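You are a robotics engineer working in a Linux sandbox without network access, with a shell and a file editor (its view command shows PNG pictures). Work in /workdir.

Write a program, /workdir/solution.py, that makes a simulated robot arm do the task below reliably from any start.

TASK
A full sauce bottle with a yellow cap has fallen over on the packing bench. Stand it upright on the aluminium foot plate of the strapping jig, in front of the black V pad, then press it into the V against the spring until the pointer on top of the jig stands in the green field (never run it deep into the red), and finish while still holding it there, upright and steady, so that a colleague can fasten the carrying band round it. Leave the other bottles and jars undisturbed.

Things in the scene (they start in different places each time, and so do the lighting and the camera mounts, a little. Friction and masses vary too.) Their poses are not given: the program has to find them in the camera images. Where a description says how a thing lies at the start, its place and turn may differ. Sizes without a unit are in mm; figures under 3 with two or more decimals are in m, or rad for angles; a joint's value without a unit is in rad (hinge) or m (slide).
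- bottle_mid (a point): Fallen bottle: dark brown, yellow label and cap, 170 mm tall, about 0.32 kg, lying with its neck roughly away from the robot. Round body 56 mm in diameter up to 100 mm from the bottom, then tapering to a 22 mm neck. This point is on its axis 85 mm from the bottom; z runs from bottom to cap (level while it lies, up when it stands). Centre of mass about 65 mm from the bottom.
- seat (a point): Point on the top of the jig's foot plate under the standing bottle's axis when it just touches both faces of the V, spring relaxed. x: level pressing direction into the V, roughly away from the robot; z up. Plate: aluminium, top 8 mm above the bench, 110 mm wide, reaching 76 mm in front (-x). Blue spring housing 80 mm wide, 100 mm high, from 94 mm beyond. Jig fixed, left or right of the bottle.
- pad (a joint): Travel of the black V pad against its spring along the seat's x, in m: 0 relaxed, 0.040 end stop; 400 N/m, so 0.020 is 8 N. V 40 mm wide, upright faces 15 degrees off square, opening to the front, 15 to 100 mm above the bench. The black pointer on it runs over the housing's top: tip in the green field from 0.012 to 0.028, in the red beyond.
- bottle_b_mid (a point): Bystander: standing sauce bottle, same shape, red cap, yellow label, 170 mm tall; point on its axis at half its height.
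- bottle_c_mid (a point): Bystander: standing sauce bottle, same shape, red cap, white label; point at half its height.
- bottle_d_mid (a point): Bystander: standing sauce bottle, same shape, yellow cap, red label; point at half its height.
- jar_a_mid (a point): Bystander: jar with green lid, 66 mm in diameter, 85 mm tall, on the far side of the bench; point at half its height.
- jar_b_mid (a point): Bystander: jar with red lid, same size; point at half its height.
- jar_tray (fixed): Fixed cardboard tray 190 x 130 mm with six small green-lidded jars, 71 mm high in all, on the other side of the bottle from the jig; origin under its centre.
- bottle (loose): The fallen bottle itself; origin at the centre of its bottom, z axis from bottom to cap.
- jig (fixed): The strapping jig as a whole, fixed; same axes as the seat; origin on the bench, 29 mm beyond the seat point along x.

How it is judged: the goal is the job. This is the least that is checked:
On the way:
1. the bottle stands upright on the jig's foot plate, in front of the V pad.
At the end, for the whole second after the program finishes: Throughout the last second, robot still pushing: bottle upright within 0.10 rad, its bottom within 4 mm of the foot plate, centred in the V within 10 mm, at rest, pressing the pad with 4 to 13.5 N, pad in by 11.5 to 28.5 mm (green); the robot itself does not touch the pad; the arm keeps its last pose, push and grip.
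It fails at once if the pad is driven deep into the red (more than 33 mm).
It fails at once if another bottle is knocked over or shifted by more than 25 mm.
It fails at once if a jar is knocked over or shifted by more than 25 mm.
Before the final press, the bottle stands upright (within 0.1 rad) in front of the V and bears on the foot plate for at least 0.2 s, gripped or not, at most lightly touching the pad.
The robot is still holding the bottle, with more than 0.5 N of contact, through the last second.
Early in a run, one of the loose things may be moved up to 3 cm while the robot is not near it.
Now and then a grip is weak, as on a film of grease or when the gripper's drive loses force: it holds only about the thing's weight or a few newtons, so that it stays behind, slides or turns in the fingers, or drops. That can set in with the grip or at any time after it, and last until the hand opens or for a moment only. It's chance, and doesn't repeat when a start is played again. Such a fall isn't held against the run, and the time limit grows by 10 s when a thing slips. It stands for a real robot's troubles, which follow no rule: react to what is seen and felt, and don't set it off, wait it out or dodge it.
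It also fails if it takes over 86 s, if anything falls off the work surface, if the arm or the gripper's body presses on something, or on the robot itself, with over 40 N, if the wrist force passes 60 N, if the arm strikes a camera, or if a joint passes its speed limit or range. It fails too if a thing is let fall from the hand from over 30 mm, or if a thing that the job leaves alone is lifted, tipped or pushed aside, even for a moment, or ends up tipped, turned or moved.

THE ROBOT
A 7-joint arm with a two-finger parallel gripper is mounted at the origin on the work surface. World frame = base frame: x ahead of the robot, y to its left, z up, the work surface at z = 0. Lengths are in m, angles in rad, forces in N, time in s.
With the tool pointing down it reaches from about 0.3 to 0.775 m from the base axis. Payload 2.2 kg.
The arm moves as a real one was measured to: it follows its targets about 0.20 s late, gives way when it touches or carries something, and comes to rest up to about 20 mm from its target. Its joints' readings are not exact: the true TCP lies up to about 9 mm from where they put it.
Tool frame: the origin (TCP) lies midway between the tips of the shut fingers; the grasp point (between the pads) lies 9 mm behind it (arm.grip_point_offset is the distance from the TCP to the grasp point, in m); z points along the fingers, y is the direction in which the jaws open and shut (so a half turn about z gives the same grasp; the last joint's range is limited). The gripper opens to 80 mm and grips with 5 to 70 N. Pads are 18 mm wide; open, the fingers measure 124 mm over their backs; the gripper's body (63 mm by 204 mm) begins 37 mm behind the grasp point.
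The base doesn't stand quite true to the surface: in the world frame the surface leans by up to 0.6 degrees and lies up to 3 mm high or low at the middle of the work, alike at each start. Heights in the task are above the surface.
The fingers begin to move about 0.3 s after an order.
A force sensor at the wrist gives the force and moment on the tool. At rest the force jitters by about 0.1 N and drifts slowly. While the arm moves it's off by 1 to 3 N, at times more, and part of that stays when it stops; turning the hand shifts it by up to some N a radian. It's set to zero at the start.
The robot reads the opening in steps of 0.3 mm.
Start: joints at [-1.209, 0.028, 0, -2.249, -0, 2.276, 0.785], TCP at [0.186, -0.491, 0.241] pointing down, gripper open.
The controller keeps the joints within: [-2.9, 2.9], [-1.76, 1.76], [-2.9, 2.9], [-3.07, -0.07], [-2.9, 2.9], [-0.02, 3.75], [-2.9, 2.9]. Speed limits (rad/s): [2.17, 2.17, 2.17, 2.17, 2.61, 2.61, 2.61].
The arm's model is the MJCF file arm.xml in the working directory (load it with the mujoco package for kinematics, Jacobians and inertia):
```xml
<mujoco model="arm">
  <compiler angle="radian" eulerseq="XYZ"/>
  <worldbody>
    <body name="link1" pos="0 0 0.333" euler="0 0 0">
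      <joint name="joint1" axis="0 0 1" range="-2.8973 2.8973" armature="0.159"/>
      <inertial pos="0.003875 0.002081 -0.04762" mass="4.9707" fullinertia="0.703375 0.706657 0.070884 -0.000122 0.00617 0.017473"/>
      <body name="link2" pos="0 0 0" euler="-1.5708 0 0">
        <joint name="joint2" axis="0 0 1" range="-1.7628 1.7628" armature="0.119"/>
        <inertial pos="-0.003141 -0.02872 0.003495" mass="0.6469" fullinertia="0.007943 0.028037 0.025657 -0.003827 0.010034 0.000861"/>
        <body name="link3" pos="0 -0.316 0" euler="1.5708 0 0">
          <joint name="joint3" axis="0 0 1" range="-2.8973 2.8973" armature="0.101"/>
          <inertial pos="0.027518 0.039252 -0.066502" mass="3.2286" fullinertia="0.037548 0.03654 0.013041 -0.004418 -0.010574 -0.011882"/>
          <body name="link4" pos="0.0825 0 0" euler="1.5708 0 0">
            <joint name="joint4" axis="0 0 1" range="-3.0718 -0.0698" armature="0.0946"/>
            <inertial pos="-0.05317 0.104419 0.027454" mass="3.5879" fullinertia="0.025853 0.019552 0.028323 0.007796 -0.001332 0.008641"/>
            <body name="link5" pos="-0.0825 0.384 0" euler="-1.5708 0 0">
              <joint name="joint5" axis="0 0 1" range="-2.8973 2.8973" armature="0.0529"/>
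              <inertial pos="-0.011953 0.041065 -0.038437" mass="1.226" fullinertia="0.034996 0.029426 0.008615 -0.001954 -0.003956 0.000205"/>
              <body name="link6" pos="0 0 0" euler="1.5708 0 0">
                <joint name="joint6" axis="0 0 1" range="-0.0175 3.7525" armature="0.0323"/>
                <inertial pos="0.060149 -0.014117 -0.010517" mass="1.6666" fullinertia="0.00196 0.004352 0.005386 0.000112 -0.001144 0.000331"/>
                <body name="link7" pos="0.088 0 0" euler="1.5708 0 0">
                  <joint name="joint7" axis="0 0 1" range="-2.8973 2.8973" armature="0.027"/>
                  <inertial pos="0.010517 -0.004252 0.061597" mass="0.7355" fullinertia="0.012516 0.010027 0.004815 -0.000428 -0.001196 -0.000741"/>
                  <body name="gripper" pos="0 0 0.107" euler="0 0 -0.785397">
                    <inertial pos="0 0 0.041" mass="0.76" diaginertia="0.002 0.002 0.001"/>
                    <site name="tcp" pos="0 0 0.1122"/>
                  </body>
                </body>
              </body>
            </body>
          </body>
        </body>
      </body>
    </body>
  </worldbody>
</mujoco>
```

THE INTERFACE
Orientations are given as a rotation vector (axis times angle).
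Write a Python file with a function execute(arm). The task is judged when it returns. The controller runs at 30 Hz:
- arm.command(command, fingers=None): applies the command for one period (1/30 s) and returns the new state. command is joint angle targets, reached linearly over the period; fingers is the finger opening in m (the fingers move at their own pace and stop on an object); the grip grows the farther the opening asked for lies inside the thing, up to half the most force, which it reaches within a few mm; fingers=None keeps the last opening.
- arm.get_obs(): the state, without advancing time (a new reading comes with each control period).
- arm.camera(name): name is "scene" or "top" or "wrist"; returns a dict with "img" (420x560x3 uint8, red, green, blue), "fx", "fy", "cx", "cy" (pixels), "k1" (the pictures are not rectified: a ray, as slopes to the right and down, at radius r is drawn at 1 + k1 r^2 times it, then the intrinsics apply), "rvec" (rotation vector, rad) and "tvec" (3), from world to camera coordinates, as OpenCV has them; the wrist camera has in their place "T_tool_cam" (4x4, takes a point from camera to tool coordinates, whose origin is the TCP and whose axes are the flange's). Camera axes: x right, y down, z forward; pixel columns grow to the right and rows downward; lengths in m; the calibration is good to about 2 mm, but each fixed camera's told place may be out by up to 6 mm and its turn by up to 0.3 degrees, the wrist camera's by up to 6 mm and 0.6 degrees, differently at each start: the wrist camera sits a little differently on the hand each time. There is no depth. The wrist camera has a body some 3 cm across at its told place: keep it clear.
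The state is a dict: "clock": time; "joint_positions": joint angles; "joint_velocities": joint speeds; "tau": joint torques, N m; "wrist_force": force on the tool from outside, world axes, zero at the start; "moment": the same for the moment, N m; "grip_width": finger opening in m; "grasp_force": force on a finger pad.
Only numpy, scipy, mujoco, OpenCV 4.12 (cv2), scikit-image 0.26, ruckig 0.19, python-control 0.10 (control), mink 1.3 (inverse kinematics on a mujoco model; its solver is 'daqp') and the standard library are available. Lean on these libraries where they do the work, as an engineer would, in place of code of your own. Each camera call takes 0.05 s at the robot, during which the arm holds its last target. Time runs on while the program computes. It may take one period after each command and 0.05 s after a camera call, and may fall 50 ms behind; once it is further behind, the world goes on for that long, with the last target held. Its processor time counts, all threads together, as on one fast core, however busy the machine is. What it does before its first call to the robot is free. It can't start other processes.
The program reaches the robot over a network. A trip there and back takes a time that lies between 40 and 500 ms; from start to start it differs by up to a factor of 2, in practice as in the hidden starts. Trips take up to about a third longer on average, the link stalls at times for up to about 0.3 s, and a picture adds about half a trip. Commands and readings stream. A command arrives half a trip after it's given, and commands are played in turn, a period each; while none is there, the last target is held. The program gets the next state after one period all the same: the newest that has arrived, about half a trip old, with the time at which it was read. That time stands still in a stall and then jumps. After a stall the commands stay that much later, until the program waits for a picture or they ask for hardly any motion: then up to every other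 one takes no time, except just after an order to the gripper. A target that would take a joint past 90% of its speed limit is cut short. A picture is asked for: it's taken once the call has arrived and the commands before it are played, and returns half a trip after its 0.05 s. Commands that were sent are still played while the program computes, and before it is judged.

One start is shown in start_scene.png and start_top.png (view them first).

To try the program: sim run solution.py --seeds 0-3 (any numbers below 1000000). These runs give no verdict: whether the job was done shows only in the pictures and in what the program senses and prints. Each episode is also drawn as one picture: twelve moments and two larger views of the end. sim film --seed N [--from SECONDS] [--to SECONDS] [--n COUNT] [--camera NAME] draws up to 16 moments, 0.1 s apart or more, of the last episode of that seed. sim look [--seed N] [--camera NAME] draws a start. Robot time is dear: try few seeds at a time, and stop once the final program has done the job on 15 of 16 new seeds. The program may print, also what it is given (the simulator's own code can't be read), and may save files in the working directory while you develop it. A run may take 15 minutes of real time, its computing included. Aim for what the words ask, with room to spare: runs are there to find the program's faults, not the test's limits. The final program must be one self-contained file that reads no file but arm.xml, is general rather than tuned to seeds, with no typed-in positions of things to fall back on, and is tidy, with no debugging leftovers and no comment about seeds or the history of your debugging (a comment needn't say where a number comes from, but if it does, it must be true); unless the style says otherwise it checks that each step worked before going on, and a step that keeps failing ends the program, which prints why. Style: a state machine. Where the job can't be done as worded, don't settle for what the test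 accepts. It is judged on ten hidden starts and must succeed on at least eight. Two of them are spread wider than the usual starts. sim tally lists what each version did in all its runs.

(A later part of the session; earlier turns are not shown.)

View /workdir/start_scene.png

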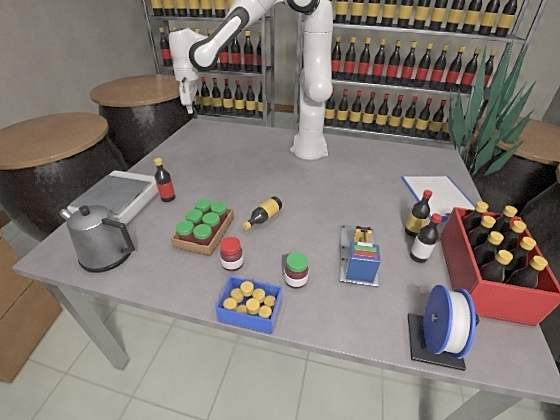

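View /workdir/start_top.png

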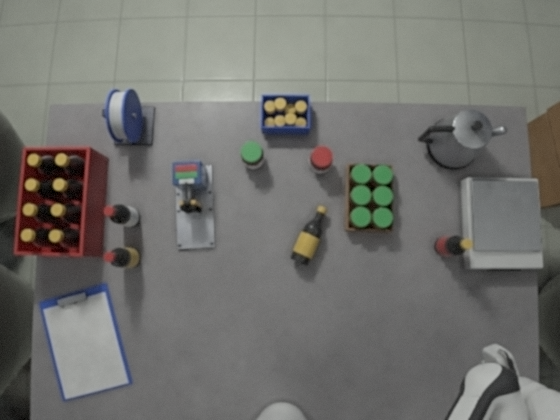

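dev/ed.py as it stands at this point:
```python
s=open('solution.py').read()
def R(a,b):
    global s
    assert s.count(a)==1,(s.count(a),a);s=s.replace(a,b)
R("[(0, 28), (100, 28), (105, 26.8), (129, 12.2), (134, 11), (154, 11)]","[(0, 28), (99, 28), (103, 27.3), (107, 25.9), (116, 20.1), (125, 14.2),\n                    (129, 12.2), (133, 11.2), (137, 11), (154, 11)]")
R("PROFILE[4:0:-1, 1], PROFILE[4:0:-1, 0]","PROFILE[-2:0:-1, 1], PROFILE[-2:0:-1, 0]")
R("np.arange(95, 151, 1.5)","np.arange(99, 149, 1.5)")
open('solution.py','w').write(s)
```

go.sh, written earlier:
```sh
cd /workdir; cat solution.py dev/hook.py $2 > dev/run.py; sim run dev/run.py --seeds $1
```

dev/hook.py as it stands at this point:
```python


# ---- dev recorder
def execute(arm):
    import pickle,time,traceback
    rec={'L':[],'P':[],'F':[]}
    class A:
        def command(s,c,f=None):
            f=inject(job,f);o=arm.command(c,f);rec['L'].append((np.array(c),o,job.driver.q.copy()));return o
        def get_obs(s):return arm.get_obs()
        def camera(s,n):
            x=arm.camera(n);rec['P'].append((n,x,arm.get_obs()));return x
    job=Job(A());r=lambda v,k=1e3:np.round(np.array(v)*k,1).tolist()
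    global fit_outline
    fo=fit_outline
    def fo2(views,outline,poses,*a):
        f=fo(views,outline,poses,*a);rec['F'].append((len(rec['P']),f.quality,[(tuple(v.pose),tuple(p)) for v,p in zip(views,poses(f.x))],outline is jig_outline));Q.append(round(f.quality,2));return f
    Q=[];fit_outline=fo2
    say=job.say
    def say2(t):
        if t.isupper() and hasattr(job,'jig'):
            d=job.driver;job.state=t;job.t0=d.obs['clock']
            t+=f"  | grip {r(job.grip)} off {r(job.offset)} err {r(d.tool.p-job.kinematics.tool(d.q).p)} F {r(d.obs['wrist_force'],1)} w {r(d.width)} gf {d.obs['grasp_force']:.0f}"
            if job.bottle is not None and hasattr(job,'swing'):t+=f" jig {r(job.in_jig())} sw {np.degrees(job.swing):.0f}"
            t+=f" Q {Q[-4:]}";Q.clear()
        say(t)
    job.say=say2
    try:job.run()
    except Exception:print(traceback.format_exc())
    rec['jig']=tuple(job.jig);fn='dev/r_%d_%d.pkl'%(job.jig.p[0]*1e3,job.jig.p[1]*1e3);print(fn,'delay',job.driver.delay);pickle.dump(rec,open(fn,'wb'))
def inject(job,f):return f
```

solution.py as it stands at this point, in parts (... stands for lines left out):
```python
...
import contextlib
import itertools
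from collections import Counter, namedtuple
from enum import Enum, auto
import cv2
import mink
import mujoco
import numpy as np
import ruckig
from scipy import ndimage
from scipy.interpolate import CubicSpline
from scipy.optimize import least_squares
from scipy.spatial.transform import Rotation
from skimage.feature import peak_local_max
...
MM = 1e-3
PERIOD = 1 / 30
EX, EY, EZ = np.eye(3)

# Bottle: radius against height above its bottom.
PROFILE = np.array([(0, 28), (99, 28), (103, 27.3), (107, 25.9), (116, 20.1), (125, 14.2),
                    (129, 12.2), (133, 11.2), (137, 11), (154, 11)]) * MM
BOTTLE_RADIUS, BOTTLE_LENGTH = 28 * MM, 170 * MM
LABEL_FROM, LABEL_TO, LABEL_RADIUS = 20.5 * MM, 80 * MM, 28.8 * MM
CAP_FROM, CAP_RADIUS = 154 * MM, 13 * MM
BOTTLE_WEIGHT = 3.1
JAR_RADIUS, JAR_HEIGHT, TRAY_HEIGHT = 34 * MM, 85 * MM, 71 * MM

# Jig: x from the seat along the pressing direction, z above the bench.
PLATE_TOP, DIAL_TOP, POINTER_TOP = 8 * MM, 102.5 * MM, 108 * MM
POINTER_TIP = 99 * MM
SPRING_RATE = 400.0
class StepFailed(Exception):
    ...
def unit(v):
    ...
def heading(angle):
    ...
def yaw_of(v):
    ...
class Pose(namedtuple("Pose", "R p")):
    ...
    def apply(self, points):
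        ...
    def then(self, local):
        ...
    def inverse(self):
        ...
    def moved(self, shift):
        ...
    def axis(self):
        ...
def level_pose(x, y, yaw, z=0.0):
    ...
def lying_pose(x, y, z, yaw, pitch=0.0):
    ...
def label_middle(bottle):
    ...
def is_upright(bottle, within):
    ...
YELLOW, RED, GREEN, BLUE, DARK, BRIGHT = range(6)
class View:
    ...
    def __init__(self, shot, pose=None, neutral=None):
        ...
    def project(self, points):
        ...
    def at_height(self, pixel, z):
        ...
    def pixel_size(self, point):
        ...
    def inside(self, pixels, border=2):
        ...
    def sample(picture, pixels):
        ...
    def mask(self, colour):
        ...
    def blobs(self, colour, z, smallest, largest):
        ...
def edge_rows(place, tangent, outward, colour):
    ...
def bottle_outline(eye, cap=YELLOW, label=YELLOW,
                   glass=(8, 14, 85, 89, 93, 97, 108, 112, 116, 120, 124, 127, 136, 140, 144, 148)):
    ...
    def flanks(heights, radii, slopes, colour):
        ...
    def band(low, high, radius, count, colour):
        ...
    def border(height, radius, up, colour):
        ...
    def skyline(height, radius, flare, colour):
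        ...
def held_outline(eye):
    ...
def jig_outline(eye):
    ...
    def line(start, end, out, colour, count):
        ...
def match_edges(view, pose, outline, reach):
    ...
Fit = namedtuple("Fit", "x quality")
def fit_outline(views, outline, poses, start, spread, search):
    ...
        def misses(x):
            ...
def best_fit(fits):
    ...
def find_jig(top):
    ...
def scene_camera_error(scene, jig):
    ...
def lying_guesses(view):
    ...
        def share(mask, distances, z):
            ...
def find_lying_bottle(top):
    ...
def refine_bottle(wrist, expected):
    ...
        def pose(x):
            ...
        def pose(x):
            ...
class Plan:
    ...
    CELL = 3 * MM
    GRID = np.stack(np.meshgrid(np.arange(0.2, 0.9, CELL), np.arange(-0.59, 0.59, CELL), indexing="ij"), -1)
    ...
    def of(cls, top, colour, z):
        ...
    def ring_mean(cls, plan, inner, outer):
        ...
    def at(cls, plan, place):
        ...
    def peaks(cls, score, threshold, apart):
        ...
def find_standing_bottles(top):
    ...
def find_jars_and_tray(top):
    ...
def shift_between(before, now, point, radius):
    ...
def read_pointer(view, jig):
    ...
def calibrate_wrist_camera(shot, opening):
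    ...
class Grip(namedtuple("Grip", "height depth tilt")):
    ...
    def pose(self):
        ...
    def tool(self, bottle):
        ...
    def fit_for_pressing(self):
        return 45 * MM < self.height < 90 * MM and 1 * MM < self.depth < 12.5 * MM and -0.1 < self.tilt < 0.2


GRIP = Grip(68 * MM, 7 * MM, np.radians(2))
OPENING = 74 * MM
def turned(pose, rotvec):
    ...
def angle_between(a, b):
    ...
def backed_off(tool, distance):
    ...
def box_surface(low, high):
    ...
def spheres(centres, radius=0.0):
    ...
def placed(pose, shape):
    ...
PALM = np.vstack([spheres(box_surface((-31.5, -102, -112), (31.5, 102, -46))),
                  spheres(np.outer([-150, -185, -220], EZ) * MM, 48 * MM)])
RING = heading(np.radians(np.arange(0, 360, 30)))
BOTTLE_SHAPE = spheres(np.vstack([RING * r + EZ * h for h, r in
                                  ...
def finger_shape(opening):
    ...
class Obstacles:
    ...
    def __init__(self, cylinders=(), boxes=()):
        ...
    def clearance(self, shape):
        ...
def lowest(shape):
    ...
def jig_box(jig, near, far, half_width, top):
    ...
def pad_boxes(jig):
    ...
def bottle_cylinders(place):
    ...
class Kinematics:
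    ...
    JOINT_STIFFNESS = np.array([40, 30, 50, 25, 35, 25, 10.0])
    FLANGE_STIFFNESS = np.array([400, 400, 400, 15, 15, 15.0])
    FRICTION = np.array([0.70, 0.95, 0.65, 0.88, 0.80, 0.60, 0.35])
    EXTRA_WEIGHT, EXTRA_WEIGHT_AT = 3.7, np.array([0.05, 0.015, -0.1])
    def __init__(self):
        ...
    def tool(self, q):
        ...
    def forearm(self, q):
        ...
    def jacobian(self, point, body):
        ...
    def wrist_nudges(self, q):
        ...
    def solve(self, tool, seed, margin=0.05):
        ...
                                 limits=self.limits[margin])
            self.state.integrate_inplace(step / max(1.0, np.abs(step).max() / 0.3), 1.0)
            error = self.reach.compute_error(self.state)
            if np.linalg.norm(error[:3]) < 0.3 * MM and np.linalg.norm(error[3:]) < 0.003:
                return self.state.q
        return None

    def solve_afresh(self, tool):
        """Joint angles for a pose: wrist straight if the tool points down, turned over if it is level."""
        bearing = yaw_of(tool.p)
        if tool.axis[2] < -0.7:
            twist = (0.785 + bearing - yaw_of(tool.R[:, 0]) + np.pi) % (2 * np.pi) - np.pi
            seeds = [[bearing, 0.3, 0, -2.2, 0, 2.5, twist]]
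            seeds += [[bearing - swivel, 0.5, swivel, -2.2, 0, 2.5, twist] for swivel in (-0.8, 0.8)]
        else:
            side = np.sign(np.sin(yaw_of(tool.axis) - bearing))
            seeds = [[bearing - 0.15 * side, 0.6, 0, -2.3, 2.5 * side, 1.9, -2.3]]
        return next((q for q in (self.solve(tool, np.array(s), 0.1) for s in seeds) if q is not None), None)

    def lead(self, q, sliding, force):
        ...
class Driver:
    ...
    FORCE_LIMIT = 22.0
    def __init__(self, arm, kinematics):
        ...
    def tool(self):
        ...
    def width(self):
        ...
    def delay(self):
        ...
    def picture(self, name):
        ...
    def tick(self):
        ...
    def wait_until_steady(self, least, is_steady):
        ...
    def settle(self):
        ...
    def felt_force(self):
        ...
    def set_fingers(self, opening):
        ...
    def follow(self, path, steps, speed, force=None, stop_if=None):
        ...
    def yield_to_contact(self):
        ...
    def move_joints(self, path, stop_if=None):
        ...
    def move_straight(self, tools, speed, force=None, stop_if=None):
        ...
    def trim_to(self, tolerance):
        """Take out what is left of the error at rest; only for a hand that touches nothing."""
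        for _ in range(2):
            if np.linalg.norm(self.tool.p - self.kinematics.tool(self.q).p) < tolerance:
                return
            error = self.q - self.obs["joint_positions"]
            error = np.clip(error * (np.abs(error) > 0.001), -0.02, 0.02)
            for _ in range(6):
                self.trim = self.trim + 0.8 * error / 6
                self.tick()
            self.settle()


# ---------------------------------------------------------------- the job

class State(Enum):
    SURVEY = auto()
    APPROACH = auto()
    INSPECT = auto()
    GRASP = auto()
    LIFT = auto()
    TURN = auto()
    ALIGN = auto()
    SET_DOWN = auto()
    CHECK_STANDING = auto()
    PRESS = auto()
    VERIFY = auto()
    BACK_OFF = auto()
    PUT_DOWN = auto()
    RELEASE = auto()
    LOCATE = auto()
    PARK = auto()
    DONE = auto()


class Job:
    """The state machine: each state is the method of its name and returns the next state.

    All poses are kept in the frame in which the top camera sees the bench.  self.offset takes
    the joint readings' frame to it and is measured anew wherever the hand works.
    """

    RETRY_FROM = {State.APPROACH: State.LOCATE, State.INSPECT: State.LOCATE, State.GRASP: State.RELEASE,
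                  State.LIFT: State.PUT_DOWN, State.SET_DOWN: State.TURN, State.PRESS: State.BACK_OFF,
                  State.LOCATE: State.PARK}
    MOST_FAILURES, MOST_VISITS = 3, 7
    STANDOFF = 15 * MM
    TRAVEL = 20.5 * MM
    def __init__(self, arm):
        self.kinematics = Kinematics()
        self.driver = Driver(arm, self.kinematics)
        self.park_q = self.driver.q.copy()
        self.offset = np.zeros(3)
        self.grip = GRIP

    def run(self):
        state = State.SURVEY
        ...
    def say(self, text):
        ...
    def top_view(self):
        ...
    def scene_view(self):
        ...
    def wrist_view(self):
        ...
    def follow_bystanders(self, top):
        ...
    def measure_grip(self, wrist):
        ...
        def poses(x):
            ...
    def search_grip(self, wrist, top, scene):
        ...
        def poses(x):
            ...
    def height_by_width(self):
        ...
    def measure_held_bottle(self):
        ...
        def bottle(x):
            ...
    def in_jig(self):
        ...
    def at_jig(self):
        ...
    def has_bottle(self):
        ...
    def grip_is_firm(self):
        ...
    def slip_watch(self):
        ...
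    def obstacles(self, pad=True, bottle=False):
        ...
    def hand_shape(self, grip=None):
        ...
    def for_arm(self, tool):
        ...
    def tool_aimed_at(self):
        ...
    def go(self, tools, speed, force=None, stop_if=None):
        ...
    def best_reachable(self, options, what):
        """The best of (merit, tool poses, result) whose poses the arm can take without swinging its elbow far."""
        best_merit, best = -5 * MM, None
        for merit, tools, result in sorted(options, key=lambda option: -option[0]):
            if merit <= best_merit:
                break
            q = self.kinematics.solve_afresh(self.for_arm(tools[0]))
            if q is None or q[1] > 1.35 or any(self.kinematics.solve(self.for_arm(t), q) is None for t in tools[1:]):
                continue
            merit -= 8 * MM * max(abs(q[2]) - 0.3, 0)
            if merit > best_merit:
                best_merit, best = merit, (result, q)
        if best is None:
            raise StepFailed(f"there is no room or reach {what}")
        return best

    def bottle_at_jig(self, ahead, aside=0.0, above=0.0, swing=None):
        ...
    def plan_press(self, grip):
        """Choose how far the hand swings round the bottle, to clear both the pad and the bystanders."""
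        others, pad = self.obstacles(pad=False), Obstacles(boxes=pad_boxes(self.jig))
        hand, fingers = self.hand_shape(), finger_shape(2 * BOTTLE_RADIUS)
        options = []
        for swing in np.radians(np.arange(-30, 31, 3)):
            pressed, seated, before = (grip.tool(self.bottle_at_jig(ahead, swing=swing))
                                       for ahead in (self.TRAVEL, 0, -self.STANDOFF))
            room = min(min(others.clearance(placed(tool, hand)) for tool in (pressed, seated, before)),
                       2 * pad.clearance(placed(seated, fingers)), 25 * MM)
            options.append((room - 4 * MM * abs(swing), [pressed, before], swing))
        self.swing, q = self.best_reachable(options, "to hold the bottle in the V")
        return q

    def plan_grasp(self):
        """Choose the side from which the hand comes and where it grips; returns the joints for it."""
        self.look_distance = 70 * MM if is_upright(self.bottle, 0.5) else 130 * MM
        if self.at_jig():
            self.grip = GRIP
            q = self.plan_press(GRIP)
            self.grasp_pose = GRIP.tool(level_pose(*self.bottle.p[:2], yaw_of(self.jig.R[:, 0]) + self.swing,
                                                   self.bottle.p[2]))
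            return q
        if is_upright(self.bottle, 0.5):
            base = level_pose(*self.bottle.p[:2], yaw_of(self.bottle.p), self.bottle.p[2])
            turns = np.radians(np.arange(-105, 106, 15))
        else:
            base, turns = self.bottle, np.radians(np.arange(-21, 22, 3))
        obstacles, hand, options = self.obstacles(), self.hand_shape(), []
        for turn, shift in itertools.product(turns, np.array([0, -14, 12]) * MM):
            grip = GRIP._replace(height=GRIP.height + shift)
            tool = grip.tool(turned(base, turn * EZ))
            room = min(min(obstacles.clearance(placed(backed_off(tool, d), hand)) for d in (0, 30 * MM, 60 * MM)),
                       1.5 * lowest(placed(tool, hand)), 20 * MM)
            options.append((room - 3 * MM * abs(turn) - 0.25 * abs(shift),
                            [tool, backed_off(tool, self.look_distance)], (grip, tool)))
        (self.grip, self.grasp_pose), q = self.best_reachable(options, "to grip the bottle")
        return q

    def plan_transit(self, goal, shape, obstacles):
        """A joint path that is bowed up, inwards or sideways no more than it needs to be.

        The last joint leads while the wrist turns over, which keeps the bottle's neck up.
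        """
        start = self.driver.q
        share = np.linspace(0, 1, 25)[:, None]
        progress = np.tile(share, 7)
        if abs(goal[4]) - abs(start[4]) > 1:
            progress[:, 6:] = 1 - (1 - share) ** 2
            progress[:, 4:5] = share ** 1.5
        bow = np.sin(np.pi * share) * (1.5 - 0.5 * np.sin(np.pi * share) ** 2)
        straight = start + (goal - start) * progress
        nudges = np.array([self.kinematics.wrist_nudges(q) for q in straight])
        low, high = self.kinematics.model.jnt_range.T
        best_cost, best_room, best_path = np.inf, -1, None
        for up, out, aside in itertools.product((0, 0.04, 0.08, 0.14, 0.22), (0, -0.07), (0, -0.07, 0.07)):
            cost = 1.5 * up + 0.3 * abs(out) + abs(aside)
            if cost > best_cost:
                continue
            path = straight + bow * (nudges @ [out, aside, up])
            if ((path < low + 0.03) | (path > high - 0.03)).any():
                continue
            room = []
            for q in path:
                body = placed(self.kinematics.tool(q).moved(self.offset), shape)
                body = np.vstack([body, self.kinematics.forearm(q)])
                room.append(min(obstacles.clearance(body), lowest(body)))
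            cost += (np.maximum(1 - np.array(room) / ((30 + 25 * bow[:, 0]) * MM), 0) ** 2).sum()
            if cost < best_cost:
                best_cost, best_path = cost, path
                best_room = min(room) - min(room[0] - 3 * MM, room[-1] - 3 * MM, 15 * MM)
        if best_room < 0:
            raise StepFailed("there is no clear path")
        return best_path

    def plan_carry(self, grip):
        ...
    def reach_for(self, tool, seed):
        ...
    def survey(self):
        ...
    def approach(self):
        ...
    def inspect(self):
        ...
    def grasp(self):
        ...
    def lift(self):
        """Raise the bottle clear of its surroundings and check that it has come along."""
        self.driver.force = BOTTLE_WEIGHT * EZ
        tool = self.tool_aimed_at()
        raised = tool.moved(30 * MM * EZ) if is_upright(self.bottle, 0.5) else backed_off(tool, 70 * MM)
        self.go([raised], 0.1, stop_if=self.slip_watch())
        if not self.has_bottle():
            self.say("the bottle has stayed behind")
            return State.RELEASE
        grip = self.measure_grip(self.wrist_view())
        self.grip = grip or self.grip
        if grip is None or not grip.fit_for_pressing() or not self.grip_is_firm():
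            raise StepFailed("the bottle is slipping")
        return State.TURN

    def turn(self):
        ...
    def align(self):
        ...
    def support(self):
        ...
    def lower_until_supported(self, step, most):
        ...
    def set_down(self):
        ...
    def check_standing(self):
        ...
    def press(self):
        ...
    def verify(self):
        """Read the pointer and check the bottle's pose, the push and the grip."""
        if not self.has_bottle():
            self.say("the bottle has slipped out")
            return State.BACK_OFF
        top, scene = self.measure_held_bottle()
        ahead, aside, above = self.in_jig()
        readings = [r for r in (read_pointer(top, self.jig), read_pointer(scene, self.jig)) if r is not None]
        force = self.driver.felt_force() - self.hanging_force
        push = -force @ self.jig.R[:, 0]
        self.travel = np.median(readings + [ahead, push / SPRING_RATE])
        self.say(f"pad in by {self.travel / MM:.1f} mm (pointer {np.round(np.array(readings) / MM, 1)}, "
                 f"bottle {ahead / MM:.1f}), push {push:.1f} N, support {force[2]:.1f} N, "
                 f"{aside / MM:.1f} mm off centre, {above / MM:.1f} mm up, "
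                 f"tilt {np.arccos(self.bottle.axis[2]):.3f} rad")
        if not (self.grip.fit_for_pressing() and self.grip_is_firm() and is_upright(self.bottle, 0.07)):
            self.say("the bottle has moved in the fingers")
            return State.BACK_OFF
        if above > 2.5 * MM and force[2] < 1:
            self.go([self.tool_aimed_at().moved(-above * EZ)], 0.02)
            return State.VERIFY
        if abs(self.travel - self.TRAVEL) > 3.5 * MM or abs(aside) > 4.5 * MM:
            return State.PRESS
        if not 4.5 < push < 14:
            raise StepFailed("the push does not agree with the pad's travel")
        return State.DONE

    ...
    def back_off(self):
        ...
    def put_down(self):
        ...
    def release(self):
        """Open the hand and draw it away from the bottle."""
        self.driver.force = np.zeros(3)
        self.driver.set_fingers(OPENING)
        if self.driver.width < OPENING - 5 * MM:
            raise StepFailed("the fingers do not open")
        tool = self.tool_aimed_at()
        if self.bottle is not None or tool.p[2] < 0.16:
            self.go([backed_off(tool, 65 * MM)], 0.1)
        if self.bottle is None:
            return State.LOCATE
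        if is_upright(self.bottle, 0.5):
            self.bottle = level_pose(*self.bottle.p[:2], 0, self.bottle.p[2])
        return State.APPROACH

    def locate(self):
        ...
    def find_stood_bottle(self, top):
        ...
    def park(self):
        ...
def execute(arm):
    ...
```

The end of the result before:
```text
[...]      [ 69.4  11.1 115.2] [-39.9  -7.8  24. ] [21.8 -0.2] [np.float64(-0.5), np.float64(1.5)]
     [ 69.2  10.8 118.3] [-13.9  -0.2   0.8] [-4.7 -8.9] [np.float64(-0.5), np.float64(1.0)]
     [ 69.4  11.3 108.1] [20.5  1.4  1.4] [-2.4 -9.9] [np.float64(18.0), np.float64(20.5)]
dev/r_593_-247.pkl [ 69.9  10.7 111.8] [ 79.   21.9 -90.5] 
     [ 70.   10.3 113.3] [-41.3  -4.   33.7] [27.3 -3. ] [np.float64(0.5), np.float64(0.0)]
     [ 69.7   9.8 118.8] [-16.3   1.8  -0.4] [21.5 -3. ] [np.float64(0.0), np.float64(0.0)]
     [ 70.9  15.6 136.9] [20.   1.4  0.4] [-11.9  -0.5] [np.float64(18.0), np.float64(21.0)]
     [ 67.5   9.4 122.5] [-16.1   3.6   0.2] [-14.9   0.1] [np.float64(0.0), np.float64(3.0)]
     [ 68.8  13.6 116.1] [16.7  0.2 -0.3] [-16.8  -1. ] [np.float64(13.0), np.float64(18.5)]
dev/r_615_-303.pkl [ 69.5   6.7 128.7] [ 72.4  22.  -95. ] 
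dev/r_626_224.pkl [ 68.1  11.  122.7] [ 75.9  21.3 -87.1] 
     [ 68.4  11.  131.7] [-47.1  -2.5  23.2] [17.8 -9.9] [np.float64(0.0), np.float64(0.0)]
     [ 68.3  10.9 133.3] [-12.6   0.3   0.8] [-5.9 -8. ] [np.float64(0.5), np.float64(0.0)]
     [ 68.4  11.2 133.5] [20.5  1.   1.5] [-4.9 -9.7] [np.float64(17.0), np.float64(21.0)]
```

```bash
cd /workdir; cat > dev/plot.py <<'E'
import sys;sys.path.insert(0,'.')
from solution import *
import pickle
import matplotlib;matplotlib.use('Agg');import matplotlib.pyplot as plt
K=Kinematics();n=len(sys.argv)-1
f,ax=plt.subplots(4,n,figsize=(19,12),squeeze=False)
for c,fn in enumerate(sys.argv[1:]):
    rec=pickle.load(open(fn,'rb'));L=rec['L'];jig=Pose(*rec['jig']);t=np.array([l[1]['clock'] for l in L])
    p=np.array([jig.inverse().apply(K.tool(l[1]['joint_positions']).p) for l in L])*1e3;r=np.array([jig.inverse().apply(K.tool(l[2]).p) for l in L])*1e3
    k=t>15
    ax[0,c].plot(t[k],(p-[0,0,76])[k],'.-',ms=1);ax[0,c].plot(t[k],(r-[0,0,76])[k],':');ax[0,c].set_ylim(-45,50)
    ax[1,c].plot(t[k],np.array([l[1]['wrist_force']@jig.R for l in L])[k]);ax[2,c].plot(t[k],np.array([[l[1]['grip_width']*1e3-20,l[1]['grasp_force']] for l in L])[k]);ax[2,c].set_ylim(30,40)
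    ax[3,c].plot(t[k],np.array([l[1]['moment']@jig.R for l in L])[k])
for a in ax.ravel():a.grid()
plt.tight_layout();plt.savefig('dev/m.png',dpi=90)
E
python dev/plot.py dev/r_593_-247.pkl dev/r_557_-188.pkl
```

View /workdir/dev/m.png

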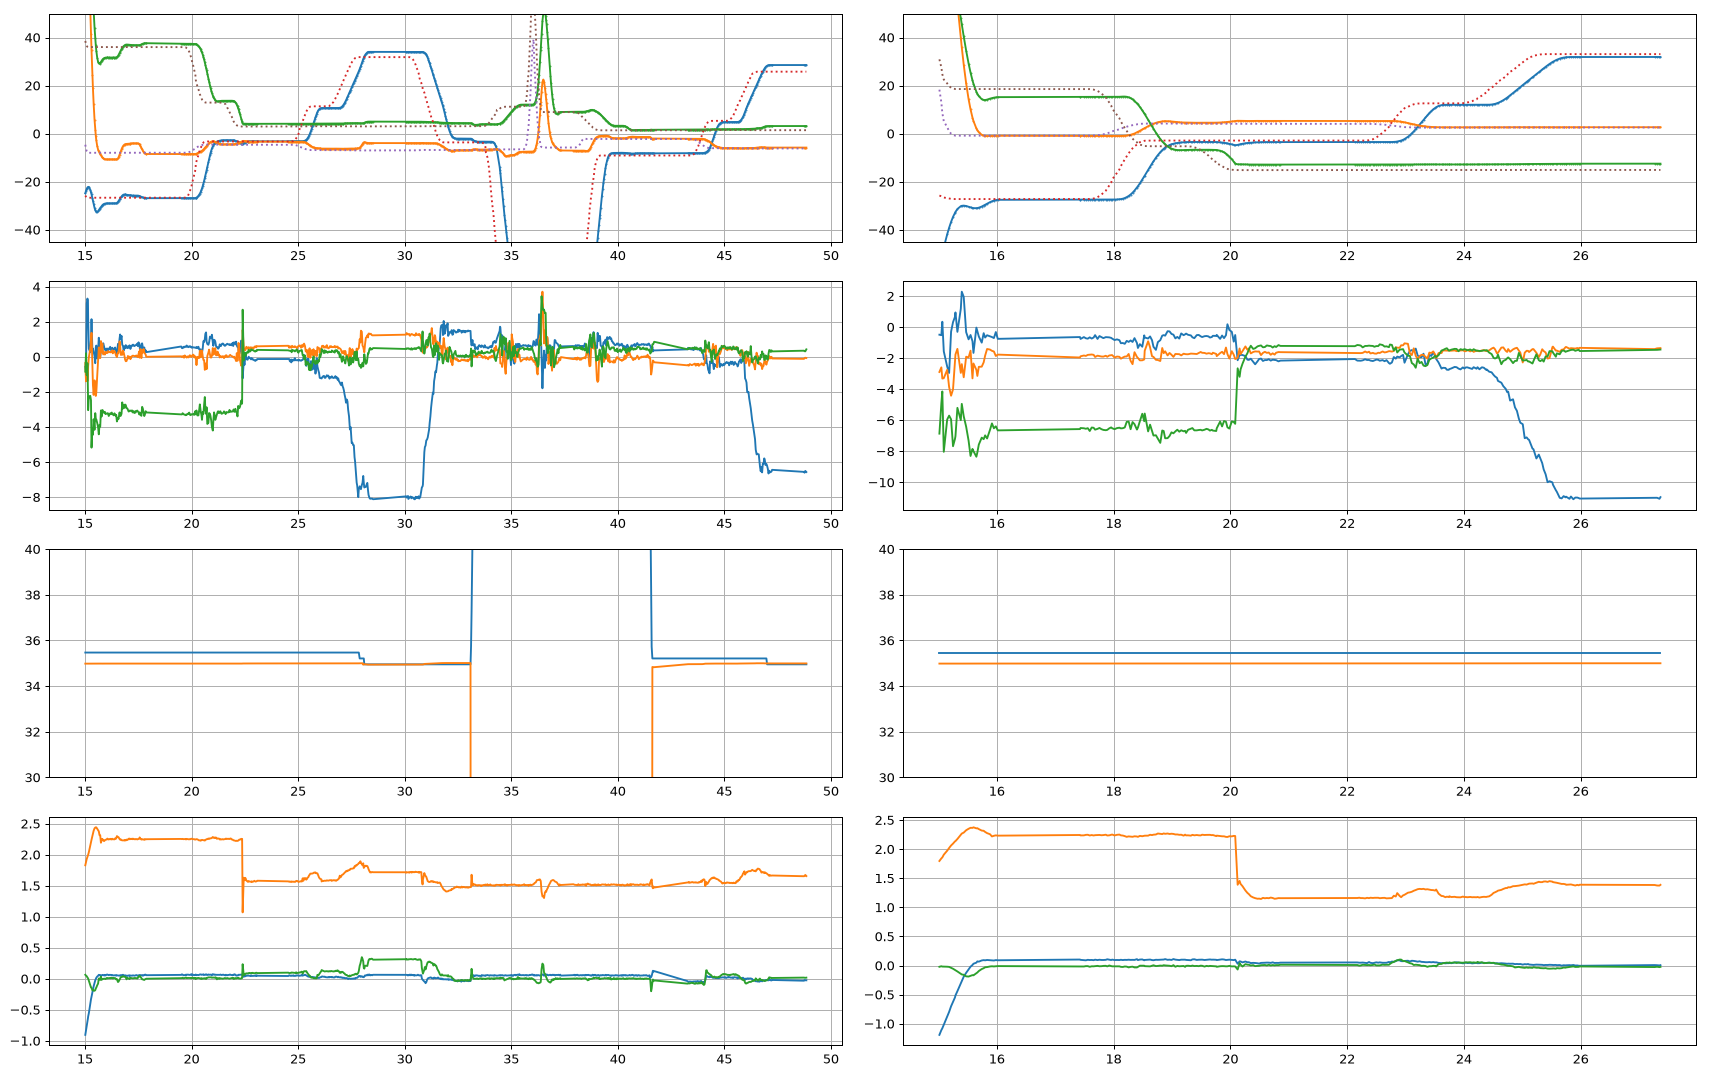

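```bash
cd /workdir; cat > dev/ed.py <<'E'
s=open('solution.py').read()
def R(a,b):
    global s
    assert s.count(a)==1,(s.count(a),a);s=s.replace(a,b)
R("20.5 * MM, 80 * MM, 28.8 * MM","21 * MM, 80 * MM, 28.3 * MM")
R("return 45 * MM < self.height < 90 * MM and 1 * MM < self.depth < 12.5 * MM and -0.1 < self.tilt < 0.2","return 42 * MM < self.height < 90 * MM and self.depth > 2 * MM and -0.1 < self.tilt < 0.2")
R("""        bow = np.sin(np.pi * share) * (1.5 - 0.5 * np.sin(np.pi * share) ** 2)
""","""        bow = np.sin(np.pi * share) * (1.5 - 0.5 * np.sin(np.pi * share) ** 2)
        bow *= min(np.abs(goal - start).max(), 1) ** 2
""")
R("""            room = min(min(others.clearance(placed(tool, hand)) for tool in (pressed, seated, before)),
                       2 * pad.clearance(placed(seated, fingers)), 25 * MM)
""","""            deepest = seated.moved(max(self.deepest_grip - grip.depth, 0) * seated.axis)
            room = min(min(others.clearance(placed(tool, hand)) for tool in (pressed, seated, before)),
                       2 * pad.clearance(placed(deepest, fingers)), 18 * MM)
""")
R("""        self.grip = GRIP

    def run""","""        self.grip = GRIP
        self.deepest_grip = GRIP.depth

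    def run""")
R("""            raise StepFailed("the bottle is slipping")
""","""            raise StepFailed("the bottle is slipping")
        self.follow_bystanders(self.top_view())
""")
R("""            self.say("the bottle has moved in the fingers")
            return State.BACK_OFF
""","""            self.say("the bottle has moved in the fingers")
            return State.BACK_OFF
        fingers = placed(self.grip.tool(self.bottle), finger_shape(2 * BOTTLE_RADIUS))
        if Obstacles(boxes=pad_boxes(self.jig.moved(ahead * self.jig.R[:, 0]))).clearance(fingers) < 2 * MM:
            self.say("a finger is too close to the pad")
            self.deepest_grip = self.grip.depth
            return State.BACK_OFF
""")
R("abs(self.travel - self.TRAVEL) > 3.5 * MM or abs(aside) > 4.5 * MM","abs(self.travel - self.TRAVEL) > 3 * MM or abs(aside) > 4.5 * MM")
R("""                  State.LOCATE: State.PARK}""","""                  State.ALIGN: State.PUT_DOWN, State.CHECK_STANDING: State.PUT_DOWN,
                  State.VERIFY: State.BACK_OFF, State.LOCATE: State.PARK}""")
R("""        if self.bottle is not None or tool.p[2] < 0.16:
            self.go([backed_off(tool, 65 * MM)], 0.1)
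""","""        for distance in (65 * MM, 45 * MM):
            if self.kinematics.solve(self.for_arm(backed_off(tool, distance)), self.driver.q) is not None:
                self.go([backed_off(tool, distance)], 0.1)
                break
""")
open('solution.py','w').write(s)
E
python dev/ed.py; sed -i "s/        say(t)$/        if t.startswith('done'):t+=f' grip {r(job.grip)} Q {Q[-3:]}'\n        say(t)/" dev/hook.py; rm dev/r_*; sh dev/go.sh 5,14,1,2 2>&1 | cut -c1-200
```

```text
seed 5: ran (29.85 s, 10.3 s of it while the program computed)
  peaks (forces smoothed over 0.04 s; joint_speed as a share of its limit): {'wrist_N': 4.06, 'joint_speed': 0.59}
  printed:
      0.0 s  SURVEY
      0.9 s  APPROACH  | grip [68.0, 7.0, 34.9] off [0.0, 0.0, 0.0] err [0.0, -0.0, 0.0] F [-0.0, -0.0, 0.0] w 80.5 gf 0 Q [0.5, 0.29, 0.29, 0.36]
      4.4 s  INSPECT  | grip [54.0, 7.0, 34.9] off [0.0, 0.0, 0.0] err [-0.6, -2.7, -1.1] F [-0.5, -0.9, 0.1] w 74.0 gf 0 Q []
      5.7 s  GRASP  | grip [68.0, 7.0, 34.9] off [-6.0, 9.2, -1.3] err [-0.7, -2.7, -1.1] F [-0.6, -0.9, -0.1] w 74.0 gf 0 Q [0.43, 0.51, 1.0, 1.0]
     10.0 s  LIFT  | grip [68.0, 7.0, 34.9] off [-6.0, 9.2, -1.3] err [-0.1, 0.8, 1.0] F [-0.7, -0.8, 0.5] w 55.0 gf 35 Q []
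     12.6 s  TURN  | grip [68.0, 8.9, 63.2] off [-6.0, 9.2, -1.3] err [-0.7, 0.4, -0.1] F [-0.6, -0.9, -3.1] w 55.0 gf 35 Q [0.35, 0.43, 0.43, 0.5]
     18.0 s  ALIGN  | grip [68.0, 8.9, 63.2] off [-6.0, 9.2, -1.3] err [-0.0, 1.0, -1.5] F [-1.6, -0.2, -6.8] w 55.0 gf 35 jig [-75.9, 272.8, 20.5] sw -15 Q []
     19.4 s  SET_DOWN  | grip [68.3, 8.6, 76.4] off [-2.1, 1.9, 0.8] err [0.0, 1.0, -1.5] F [-1.7, -0.2, -6.7] w 55.0 gf 35 jig [-34.3, 14.1, 38.4] sw -21 Q [0.34, 0.44, 0.44, 0.51]
     19.4 s  SET_DOWN failed: the arm cannot reach along the line
     19.4 s  TURN  | grip [68.3, 8.6, 76.4] off [-2.1, 1.9, 0.8] err [0.0, 1.0, -1.5] F [-1.7, -0.2, -6.7] w 55.0 gf 35 jig [-34.3, 14.1, 38.4] sw -21 Q []
     19.4 s  TURN failed: there is no clear path to the jig
     19.4 s  TURN  | grip [68.3, 8.6, 76.4] off [-2.1, 1.9, 0.8] err [0.0, 1.0, -1.5] F [-1.7, -0.2, -6.7] w 55.0 gf 35 jig [-34.3, 14.1, 38.4] sw -21 Q []
     19.4 s  TURN failed: there is no clear path to the jig
     19.4 s  TURN  | grip [68.3, 8.6, 76.4] off [-2.1, 1.9, 0.8] err [0.0, 1.0, -1.5] F [-1.7, -0.2, -6.7] w 55.0 gf 35 jig [-34.3, 14.1, 38.4] sw -21 Q []
     19.4 s  giving up: TURN keeps failing: there is no clear path to the jig
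    dev/r_615_-303.pkl delay 0.40828571428571436
seed 14: ran (31.28 s, 1.0 s of it while the program computed)
  peaks (forces smoothed over 0.04 s; joint_speed as a share of its limit): {'wrist_N': 9.93, 'joint_speed': 0.63}
  printed:
      0.0 s  SURVEY
      1.3 s  APPROACH  | grip [68.0, 7.0, 34.9] off [0.0, 0.0, 0.0] err [0.0, 0.0, 0.0] F [0.2, 0.0, -0.1] w 80.5 gf 0 Q [0.43, 0.22, 0.24, 0.25]
      4.0 s  INSPECT  | grip [68.0, 7.0, 34.9] off [0.0, 0.0, 0.0] err [1.8, 2.0, -0.3] F [0.2, 0.5, 0.1] w 74.0 gf 0 Q []
      5.5 s  GRASP  | grip [68.0, 7.0, 34.9] off [-6.4, 6.8, -2.4] err [1.8, 2.0, -0.3] F [0.4, 0.3, -0.0] w 74.0 gf 0 Q [0.22, 0.26, 0.98, 0.98]
      9.4 s  LIFT  | grip [68.0, 7.0, 34.9] off [-6.4, 6.8, -2.4] err [1.4, -0.3, 0.9] F [0.1, -0.2, 0.3] w 55.5 gf 35 Q []
     12.3 s  TURN  | grip [69.8, 8.3, 58.5] off [-6.4, 6.8, -2.4] err [-0.4, -0.9, -0.5] F [0.3, 0.2, -3.8] w 55.5 gf 35 Q [0.34, 0.22, 0.22, 0.26]
     17.4 s  ALIGN  | grip [69.8, 8.3, 58.5] off [-6.4, 6.8, -2.4] err [1.1, 0.6, -0.2] F [0.6, 0.3, -3.1] w 55.5 gf 35 jig [1.0, 350.2, 20.0] sw 0 Q []
     19.2 s  SET_DOWN  | grip [70.2, 9.5, 45.9] off [-1.3, 4.3, -2.8] err [0.9, 0.7, -0.3] F [0.6, 0.2, -3.1] w 55.5 gf 35 jig [-36.4, -2.4, 37.1] sw 0 Q [0.44, 0.22, 0.24, 0.26]
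     22.6 s  CHECK_STANDING  | grip [70.2, 9.5, 45.9] off [-1.3, 4.3, -2.8] err [-0.5, 2.2, 0.6] F [-0.3, 0.5, 0.1] w 55.5 gf 35 jig [-36.4, -2.4, 37.1] sw 0 Q []
     24.2 s  PRESS  | grip [70.2, 8.9, 48.0] off [-2.4, 4.3, -3.9] err [-0.5, 2.2, 0.6] F [-0.4, 0.5, 0.2] w 55.5 gf 35 jig [-16.5, 3.1, -0.5] sw 0 Q [0.98, 0.68]
     28.1 s  VERIFY  | grip [70.2, 8.9, 48.0] off [-2.4, 4.3, -3.9] err [-1.3, 2.0, 1.0] F [-9.6, -1.2, 0.4] w 55.5 gf 35 jig [-16.5, 3.1, -0.5] sw 0 Q []
     29.7 s  pad in by 22.5 mm (pointer [21. 24.], bottle 21.1), push 10.2 N, support 3.5 N, -0.2 mm off centre, -0.0 mm up, tilt 0.008 rad
     29.7 s  done: the bottle is held in the V with the pointer in the green field grip [70.2, 8.9, 46.2] Q [0.99, 0.63]
    dev/r_593_-247.pkl delay 0.5095714285714286
seed 1: ran (32.14 s, 0.82 s of it while the program computed)
  peaks (forces smoothed over 0.04 s; joint_speed as a share of its limit): {'wrist_N': 9.16, 'joint_speed': 0.63}
  printed:
      0.0 s  SURVEY
      1.1 s  APPROACH  | grip [68.0, 7.0, 34.9] off [0.0, 0.0, 0.0] err [-0.0, -0.0, 0.0] F [-0.1, 0.1, 0.1] w 80.5 gf 0 Q [0.78, 0.67, 0.44, 0.73]
      5.3 s  INSPECT  | grip [68.0, 7.0, 34.9] off [0.0, 0.0, 0.0] err [-0.5, -0.9, 1.0] F [0.7, 1.5, 0.2] w 74.0 gf 0 Q []
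      6.7 s  GRASP  | grip [68.0, 7.0, 34.9] off [-9.9, 15.6, -2.8] err [-0.4, -0.8, 0.8] F [0.7, 1.4, 0.3] w 74.0 gf 0 Q [0.44, 0.72, 1.0, 1.0]
     10.3 s  LIFT  | grip [68.0, 7.0, 34.9] off [-9.9, 15.6, -2.8] err [0.6, -1.1, 1.0] F [0.8, 1.1, 0.3] w 55.5 gf 35 Q []
     13.0 s  TURN  | grip [68.7, 7.7, 65.4] off [-9.9, 15.6, -2.8] err [-1.6, -1.1, -0.0] F [1.0, 1.4, -3.5] w 55.5 gf 35 Q [0.77, 0.66, 0.44, 0.72]
     18.3 s  ALIGN  | grip [68.7, 7.7, 65.4] off [-9.9, 15.6, -2.8] err [0.7, 1.0, -0.7] F [-2.1, 2.5, -3.0] w 55.5 gf 35 jig [-45.8, 384.3, 20.5] sw -21 Q []
     19.7 s  SET_DOWN  | grip [68.9, 7.8, 64.1] off [-5.1, 8.8, -5.2] err [0.7, 0.9, -0.6] F [-2.5, 2.2, -3.0] w 55.5 gf 35 jig [-56.3, 13.7, 34.8] sw -21 Q [0.78, 0.67, 0.44, 0.73]
     24.1 s  CHECK_STANDING  | grip [68.9, 7.8, 64.1] off [-5.1, 8.8, -5.2] err [-0.4, 1.5, -0.6] F [-2.8, 3.1, -0.2] w 55.5 gf 35 jig [-56.3, 13.7, 34.8] sw -21 Q []
     25.5 s  PRESS  | grip [68.9, 7.7, 61.9] off [-4.3, 9.5, -5.6] err [-0.4, 1.5, -0.6] F [-2.8, 3.0, -0.2] w 55.5 gf 35 jig [-14.3, 2.8, -1.0] sw -21 Q [1.0, 0.73]
     29.2 s  VERIFY  | grip [68.9, 7.7, 61.9] off [-4.3, 9.5, -5.6] err [-0.3, 1.6, -0.0] F [-11.5, 1.2, -0.0] w 55.5 gf 35 jig [-14.3, 2.8, -1.0] sw -21 Q []
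     30.6 s  pad in by 21.7 mm (pointer [20.5 25. ], bottle 21.1), push 8.9 N, support 2.9 N, 0.0 mm off centre, -0.8 mm up, tilt 0.010 rad
     30.6 s  done: the bottle is held in the V with the pointer in the green field grip [69.0, 7.9, 51.6] Q [1.0, 0.68]
    dev/r_608_-294.pkl delay 0.4559285714285715
seed 2: ran (30.47 s, 1.27 s of it while the program computed)
  peaks (forces smoothed over 0.04 s; joint_speed as a share of its limit): {'wrist_N': 8.85, 'joint_speed': 0.63}
  printed:
      0.0 s  SURVEY
      1.1 s  APPROACH  | grip [68.0, 7.0, 34.9] off [0.0, 0.0, 0.0] err [-0.0, -0.0, 0.0] F [0.1, -0.0, 0.1] w 80.5 gf 0 Q [0.34, 0.39, 0.39, 0.42]
      3.7 s  INSPECT  | grip [68.0, 7.0, 34.9] off [0.0, 0.0, 0.0] err [1.6, -0.5, 0.0] F [-0.1, 1.0, 0.2] w 74.0 gf 0 Q []
      5.1 s  GRASP  | grip [68.0, 7.0, 34.9] off [1.7, 9.1, -2.3] err [1.6, -0.5, -0.0] F [0.0, 0.8, 0.2] w 74.0 gf 0 Q [0.19, 0.19, 0.98, 0.98]
      8.9 s  LIFT  | grip [68.0, 7.0, 34.9] off [1.7, 9.1, -2.3] err [1.0, -0.6, 0.8] F [-0.1, 1.2, -0.5] w 55.5 gf 35 Q []
     11.8 s  TURN  | grip [67.4, 8.8, 60.0] off [1.7, 9.1, -2.3] err [-0.4, -0.5, -0.8] F [-0.1, 0.8, -3.8] w 55.5 gf 35 Q [0.77, 0.19, 0.19, 0.2]
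     17.5 s  ALIGN  | grip [67.4, 8.8, 60.0] off [1.7, 9.1, -2.3] err [0.7, 0.4, -0.8] F [-0.7, 0.8, -3.8] w 55.5 gf 35 jig [11.4, -291.4, 20.3] sw 3 Q []
     19.0 s  SET_DOWN  | grip [67.7, 9.2, 67.1] off [3.7, 1.8, -10.0] err [0.8, 0.4, -0.6] F [-0.7, 0.9, -3.6] w 55.5 gf 35 jig [-36.4, -5.5, 29.5] sw 3 Q [0.34, 0.37, 0.37, 0.43]
     22.4 s  CHECK_STANDING  | grip [67.7, 9.2, 67.1] off [3.7, 1.8, -10.0] err [-0.7, -1.2, 2.0] F [-1.7, 0.5, 0.4] w 55.5 gf 35 jig [-36.4, -5.5, 29.5] sw 3 Q []
     23.8 s  PRESS  | grip [67.6, 8.8, 73.7] off [5.3, 1.5, -10.7] err [-0.7, -1.2, 2.0] F [-1.8, 0.5, 0.5] w 55.5 gf 35 jig [-13.1, -0.8, 1.3] sw 3 Q [0.99, 0.68]
     27.5 s  VERIFY  | grip [67.6, 8.8, 73.7] off [5.3, 1.5, -10.7] err [-0.1, -1.0, 2.3] F [-9.8, 1.9, 0.0] w 55.5 gf 35 jig [-13.1, -0.8, 1.3] sw 3 Q []
     28.9 s  pad in by 19.7 mm (pointer [17.5 17.5], bottle 21.9), push 9.0 N, support 3.7 N, -0.3 mm off centre, 1.5 mm up, tilt 0.015 rad
     28.9 s  done: the bottle is held in the V with the pointer in the green field grip [67.6, 9.5, 74.2] Q [0.99, 0.64]
    dev/r_622_269.pkl delay 0.4559285714285714
seed 1 drawn, picture: /workdir/pics/film_19_1.png
seed 2 drawn, picture: /workdir/pics/film_19_2.png
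seed 5 drawn, picture: /workdir/pics/film_19_5.png
seed 14 drawn, picture: /workdir/pics/film_19_14.png
4 run
```

```bash
cd /workdir; cat > dev/ed.py <<'E'
s=open('solution.py').read()
def R(a,b):
    global s
    assert s.count(a)==1,(s.count(a),a);s=s.replace(a,b)
R('''    def solve_afresh(self, tool):
        """Joint angles for a pose: wrist straight if the tool points down, turned over if it is level."""''','''    def solve_afresh(self, tool, now):
        """Joint angles for a pose: wrist straight if the tool points down, turned over if it is level.

        A wrist that is already turned over one way stays that way.
        """''')
R("side = np.sign(np.sin(yaw_of(tool.axis) - bearing))","side = np.sign(now[4] if abs(now[4]) > 1.5 else np.sin(yaw_of(tool.axis) - bearing))")
R("solve_afresh(self.for_arm(tools[0]))","solve_afresh(self.for_arm(tools[0]), self.driver.q)")
R("options.append((room - 4 * MM * abs(swing), [pressed, before], swing))","options.append((room - 5 * MM * (abs(swing) + abs(swing - self.swing)), [pressed, before], swing))")
R("        self.deepest_grip = GRIP.depth\n","        self.deepest_grip = GRIP.depth\n        self.swing = 0.0\n")
R("[:8]:","[:5]:")
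open('solution.py','w').write(s)
E
python dev/ed.py; sed -i "s/hasattr(job,'swing')/abs(job.driver.q[4])>1/" dev/hook.py
cat > dev/fuzz.py <<'E'
import sys;sys.path.insert(0,'.')
from solution import *
import solution as S,time
from multiprocessing import Pool
np.set_printoptions(precision=2,suppress=True,linewidth=200)
Q0=np.array([-1.209, 0.028, 0, -2.249, -0, 2.276, 0.785])
def one(seed):
    r=np.random.default_rng(seed);U=r.uniform;anyyaw=seed%3==2
    while 1:
        sd=r.choice([-1,1]);jig=level_pose(U(.5,.68),sd*U(.13,.37),U(-.33,.33))
        b=lying_pose(U(.38,.66) if anyyaw else U(.44,.66),U(-.16,.16),.028,U(-np.pi,np.pi) if anyyaw else U(-.7,.7));tray=level_pose(U(.56,.7),-sd*U(.14,.34),U(-.15,.15))
        by=[np.array([U(.4,.66),s*U(.36,.5)]) for s in(1,1,-1)];jars=[np.array([U(.72,.82),U(-.2,.2)]) for _ in'ab']
        fix=Obstacles([],[jig_box(jig,-76,165,55,100),(tray,.095,.065,.1)])
        if Obstacles([(*j,.034,.1) for j in jars],fix.boxes).clearance(placed(b,BOTTLE_SHAPE))>.018 and fix.clearance(spheres(np.c_[by,[0]*3],.028))>.03:break
    class Arm:
        o=dict(clock=0,joint_positions=Q0,joint_velocities=np.zeros(7),grip_width=.08,grasp_force=35,wrist_force=np.zeros(3))
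        def get_obs(s):return s.o
        def command(s,c,f=None):
            q=j.driver.q.copy();log.append((st[0],q));s.o=dict(s.o,clock=s.o['clock']+1/30,joint_positions=q,grip_width=max(f or 0,.056));return s.o
    log=[];st=[''];msgs=[]
    class J(Job):
        def say(s,t):
            msgs.append(t)
            if t.isupper():st[0]=t
        def survey(s):
            s.jig,s.bottle,s.tray,s.bystanders,s.jars=jig,b,tray,by,jars;s.wrist_camera=Pose(np.eye(3),np.array([.075,.025,-.093]));s.driver.picture_times=[.4];return State.APPROACH
        def inspect(s):s.offset=off1;s.plan_grasp();return State.GRASP
        def top_view(s):pass
        wrist_view=top_view
        def follow_bystanders(s,t):pass
        def measure_grip(s,w):return s.grip._replace(depth=.009,tilt=tilt)
        def measure_held_bottle(s):s.offset=off2;s.bottle=s.driver.tool.moved(off2).then(s.grip.pose);return None,None
        def support(s):return 3
        def verify(s):return State.DONE
        def locate(s):return State.APPROACH
    off1=U(-.01,.01,3)*[1,1,.3];off2=off1+U(-.007,.007,3);tilt=U(.03,.085)
    j=J(Arm());t=time.process_time();j.run();t=time.process_time()-t
    ob=Obstacles(sum([bottle_cylinders(p) for p in by],[])+[(*x,.034,.085) for x in jars]);K=j.kinematics
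    cl=min([ob.clearance(np.vstack([placed(K.tool(q).moved(off1 if s in('APPROACH','GRASP','LIFT') else off2),j.hand_shape()),K.forearm(q)])) for s,q in log[::3]]+[1])
    L=np.array([q for s,q in log]+[j.driver.q]*2);v=np.abs(np.diff(L,axis=0)).max()*30
    bad=[m for m in msgs if 'fail' in m or 'giving' in m]
    if bad or cl<.007 or v>1.7:print(seed,'any' if anyyaw else '','cl %.0f v %.1f cpu %.1f sw %.0f'%(cl*1e3,v,t,np.degrees(j.swing)),'jig',jig.p[:2],round(np.degrees(yaw_of(jig.R[:,0]))),'b',label_middle(b)[:2],round(np.degrees(yaw_of(b.axis))),bad[:1],msgs[-1][:9],flush=True)
    return msgs[-1].startswith('done'),t
if __name__=='__main__':
    o=np.array(Pool(4).map(one,range(int(sys.argv[1]),int(sys.argv[2]))));print(o.mean(0),o.max(0))
E
OMP_NUM_THREADS=1 OPENBLAS_NUM_THREADS=1 python dev/fuzz.py 0 400
```

```text
54  cl -13 v 1.3 cpu 1.8 sw -3 jig [ 0.62 -0.33] -15 b [ 0.45 -0.07] 10 [] done: the
33  cl 57 v 1.3 cpu 0.8 sw 0 jig [0.6  0.35] -9 b [ 0.57 -0.05] 21 ['TURN failed: there is no room or reach to hold the bottle in the V'] giving up
86 any cl 6 v 1.3 cpu 1.5 sw 21 jig [0.53 0.28] -5 b [0.48 0.09] 165 [] done: the
12  cl -25 v 1.3 cpu 2.2 sw 21 jig [ 0.62 -0.36] 16 b [ 0.63 -0.14] 35 [] done: the
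14 any cl 7 v 1.3 cpu 1.6 sw -24 jig [ 0.56 -0.3 ] 14 b [0.56 0.02] 94 [] done: the
42  cl 151 v 1.3 cpu 0.8 sw 0 jig [0.58 0.33] 8 b [0.51 0.11] 24 ['TURN failed: there is no room or reach to hold the bottle in the V'] giving up
68 any cl -5 v 1.3 cpu 2.6 sw -12 jig [ 0.65 -0.29] 5 b [0.65 0.06] -133 [] done: the
180  cl 78 v 1.3 cpu 0.7 sw 0 jig [0.6  0.32] -18 b [0.46 0.1 ] 37 ['TURN failed: there is no room or reach to hold the bottle in the V'] giving up
156  cl 1 v 1.3 cpu 1.5 sw 27 jig [0.51 0.26] -11 b [ 0.47 -0.08] 25 [] done: the
184  cl 48 v 1.3 cpu 0.8 sw 0 jig [ 0.61 -0.34] 8 b [ 0.62 -0.08] -9 ['TURN failed: there is no room or reach to hold the bottle in the V'] giving up
116 any cl -42 v 1.3 cpu 2.2 sw 15 jig [ 0.66 -0.36] 17 b [0.52 0.03] -72 [] done: the
226  cl 6 v 1.3 cpu 1.4 sw 24 jig [0.51 0.34] -9 b [0.59 0.15] -9 [] done: the
284 any cl 12 v 2.2 cpu 1.1 sw 21 jig [0.55 0.35] -12 b [ 0.42 -0.02] -131 [] done: the
239 any cl -43 v 1.3 cpu 1.6 sw 15 jig [ 0.62 -0.35] 17 b [0.51 0.03] -162 [] done: the
267  cl 80 v 1.3 cpu 0.6 sw 0 jig [0.57 0.33] -18 b [0.56 0.08] 4 ['TURN failed: there is no room or reach to hold the bottle in the V'] giving up
244  cl 4 v 1.3 cpu 1.4 sw -27 jig [ 0.53 -0.35] 14 b [ 0.49 -0.15] 13 [] done: the
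249  cl 72 v 1.3 cpu 0.7 sw 0 jig [0.68 0.35] -17 b [0.63 0.13] -39 ['TURN failed: there is no room or reach to hold the bottle in the V'] giving up
356 any cl 6 v 1.3 cpu 1.5 sw 15 jig [0.64 0.34] 4 b [0.62 0.07] 56 [] done: the
308 any cl -20 v 1.3 cpu 2.3 sw 9 jig [ 0.66 -0.36] 13 b [0.49 0.05] -11 [] done: the
384  cl -15 v 1.3 cpu 2.2 sw -15 jig [ 0.67 -0.28] 13 b [ 0.56 -0.07] -38 [] done: the
386 any cl 3 v 1.3 cpu 1.5 sw 0 jig [ 0.57 -0.32] 7 b [0.64 0.02] 91 [] done: the
339  cl 89 v 1.3 cpu 0.8 sw 0 jig [ 0.66 -0.35] 13 b [0.48 0.03] -21 ['TURN failed: there is no room or reach to hold the bottle in the V'] giving up
315  cl -16 v 1.3 cpu 2.1 sw 9 jig [0.68 0.37] 13 b [0.56 0.12] 9 [] done: the
324  cl 7 v 1.3 cpu 1.3 sw 9 jig [ 0.57 -0.36] -11 b [ 0.46 -0.  ] -25 [] done: the
[0.98 1.52] [1.   3.82]
```

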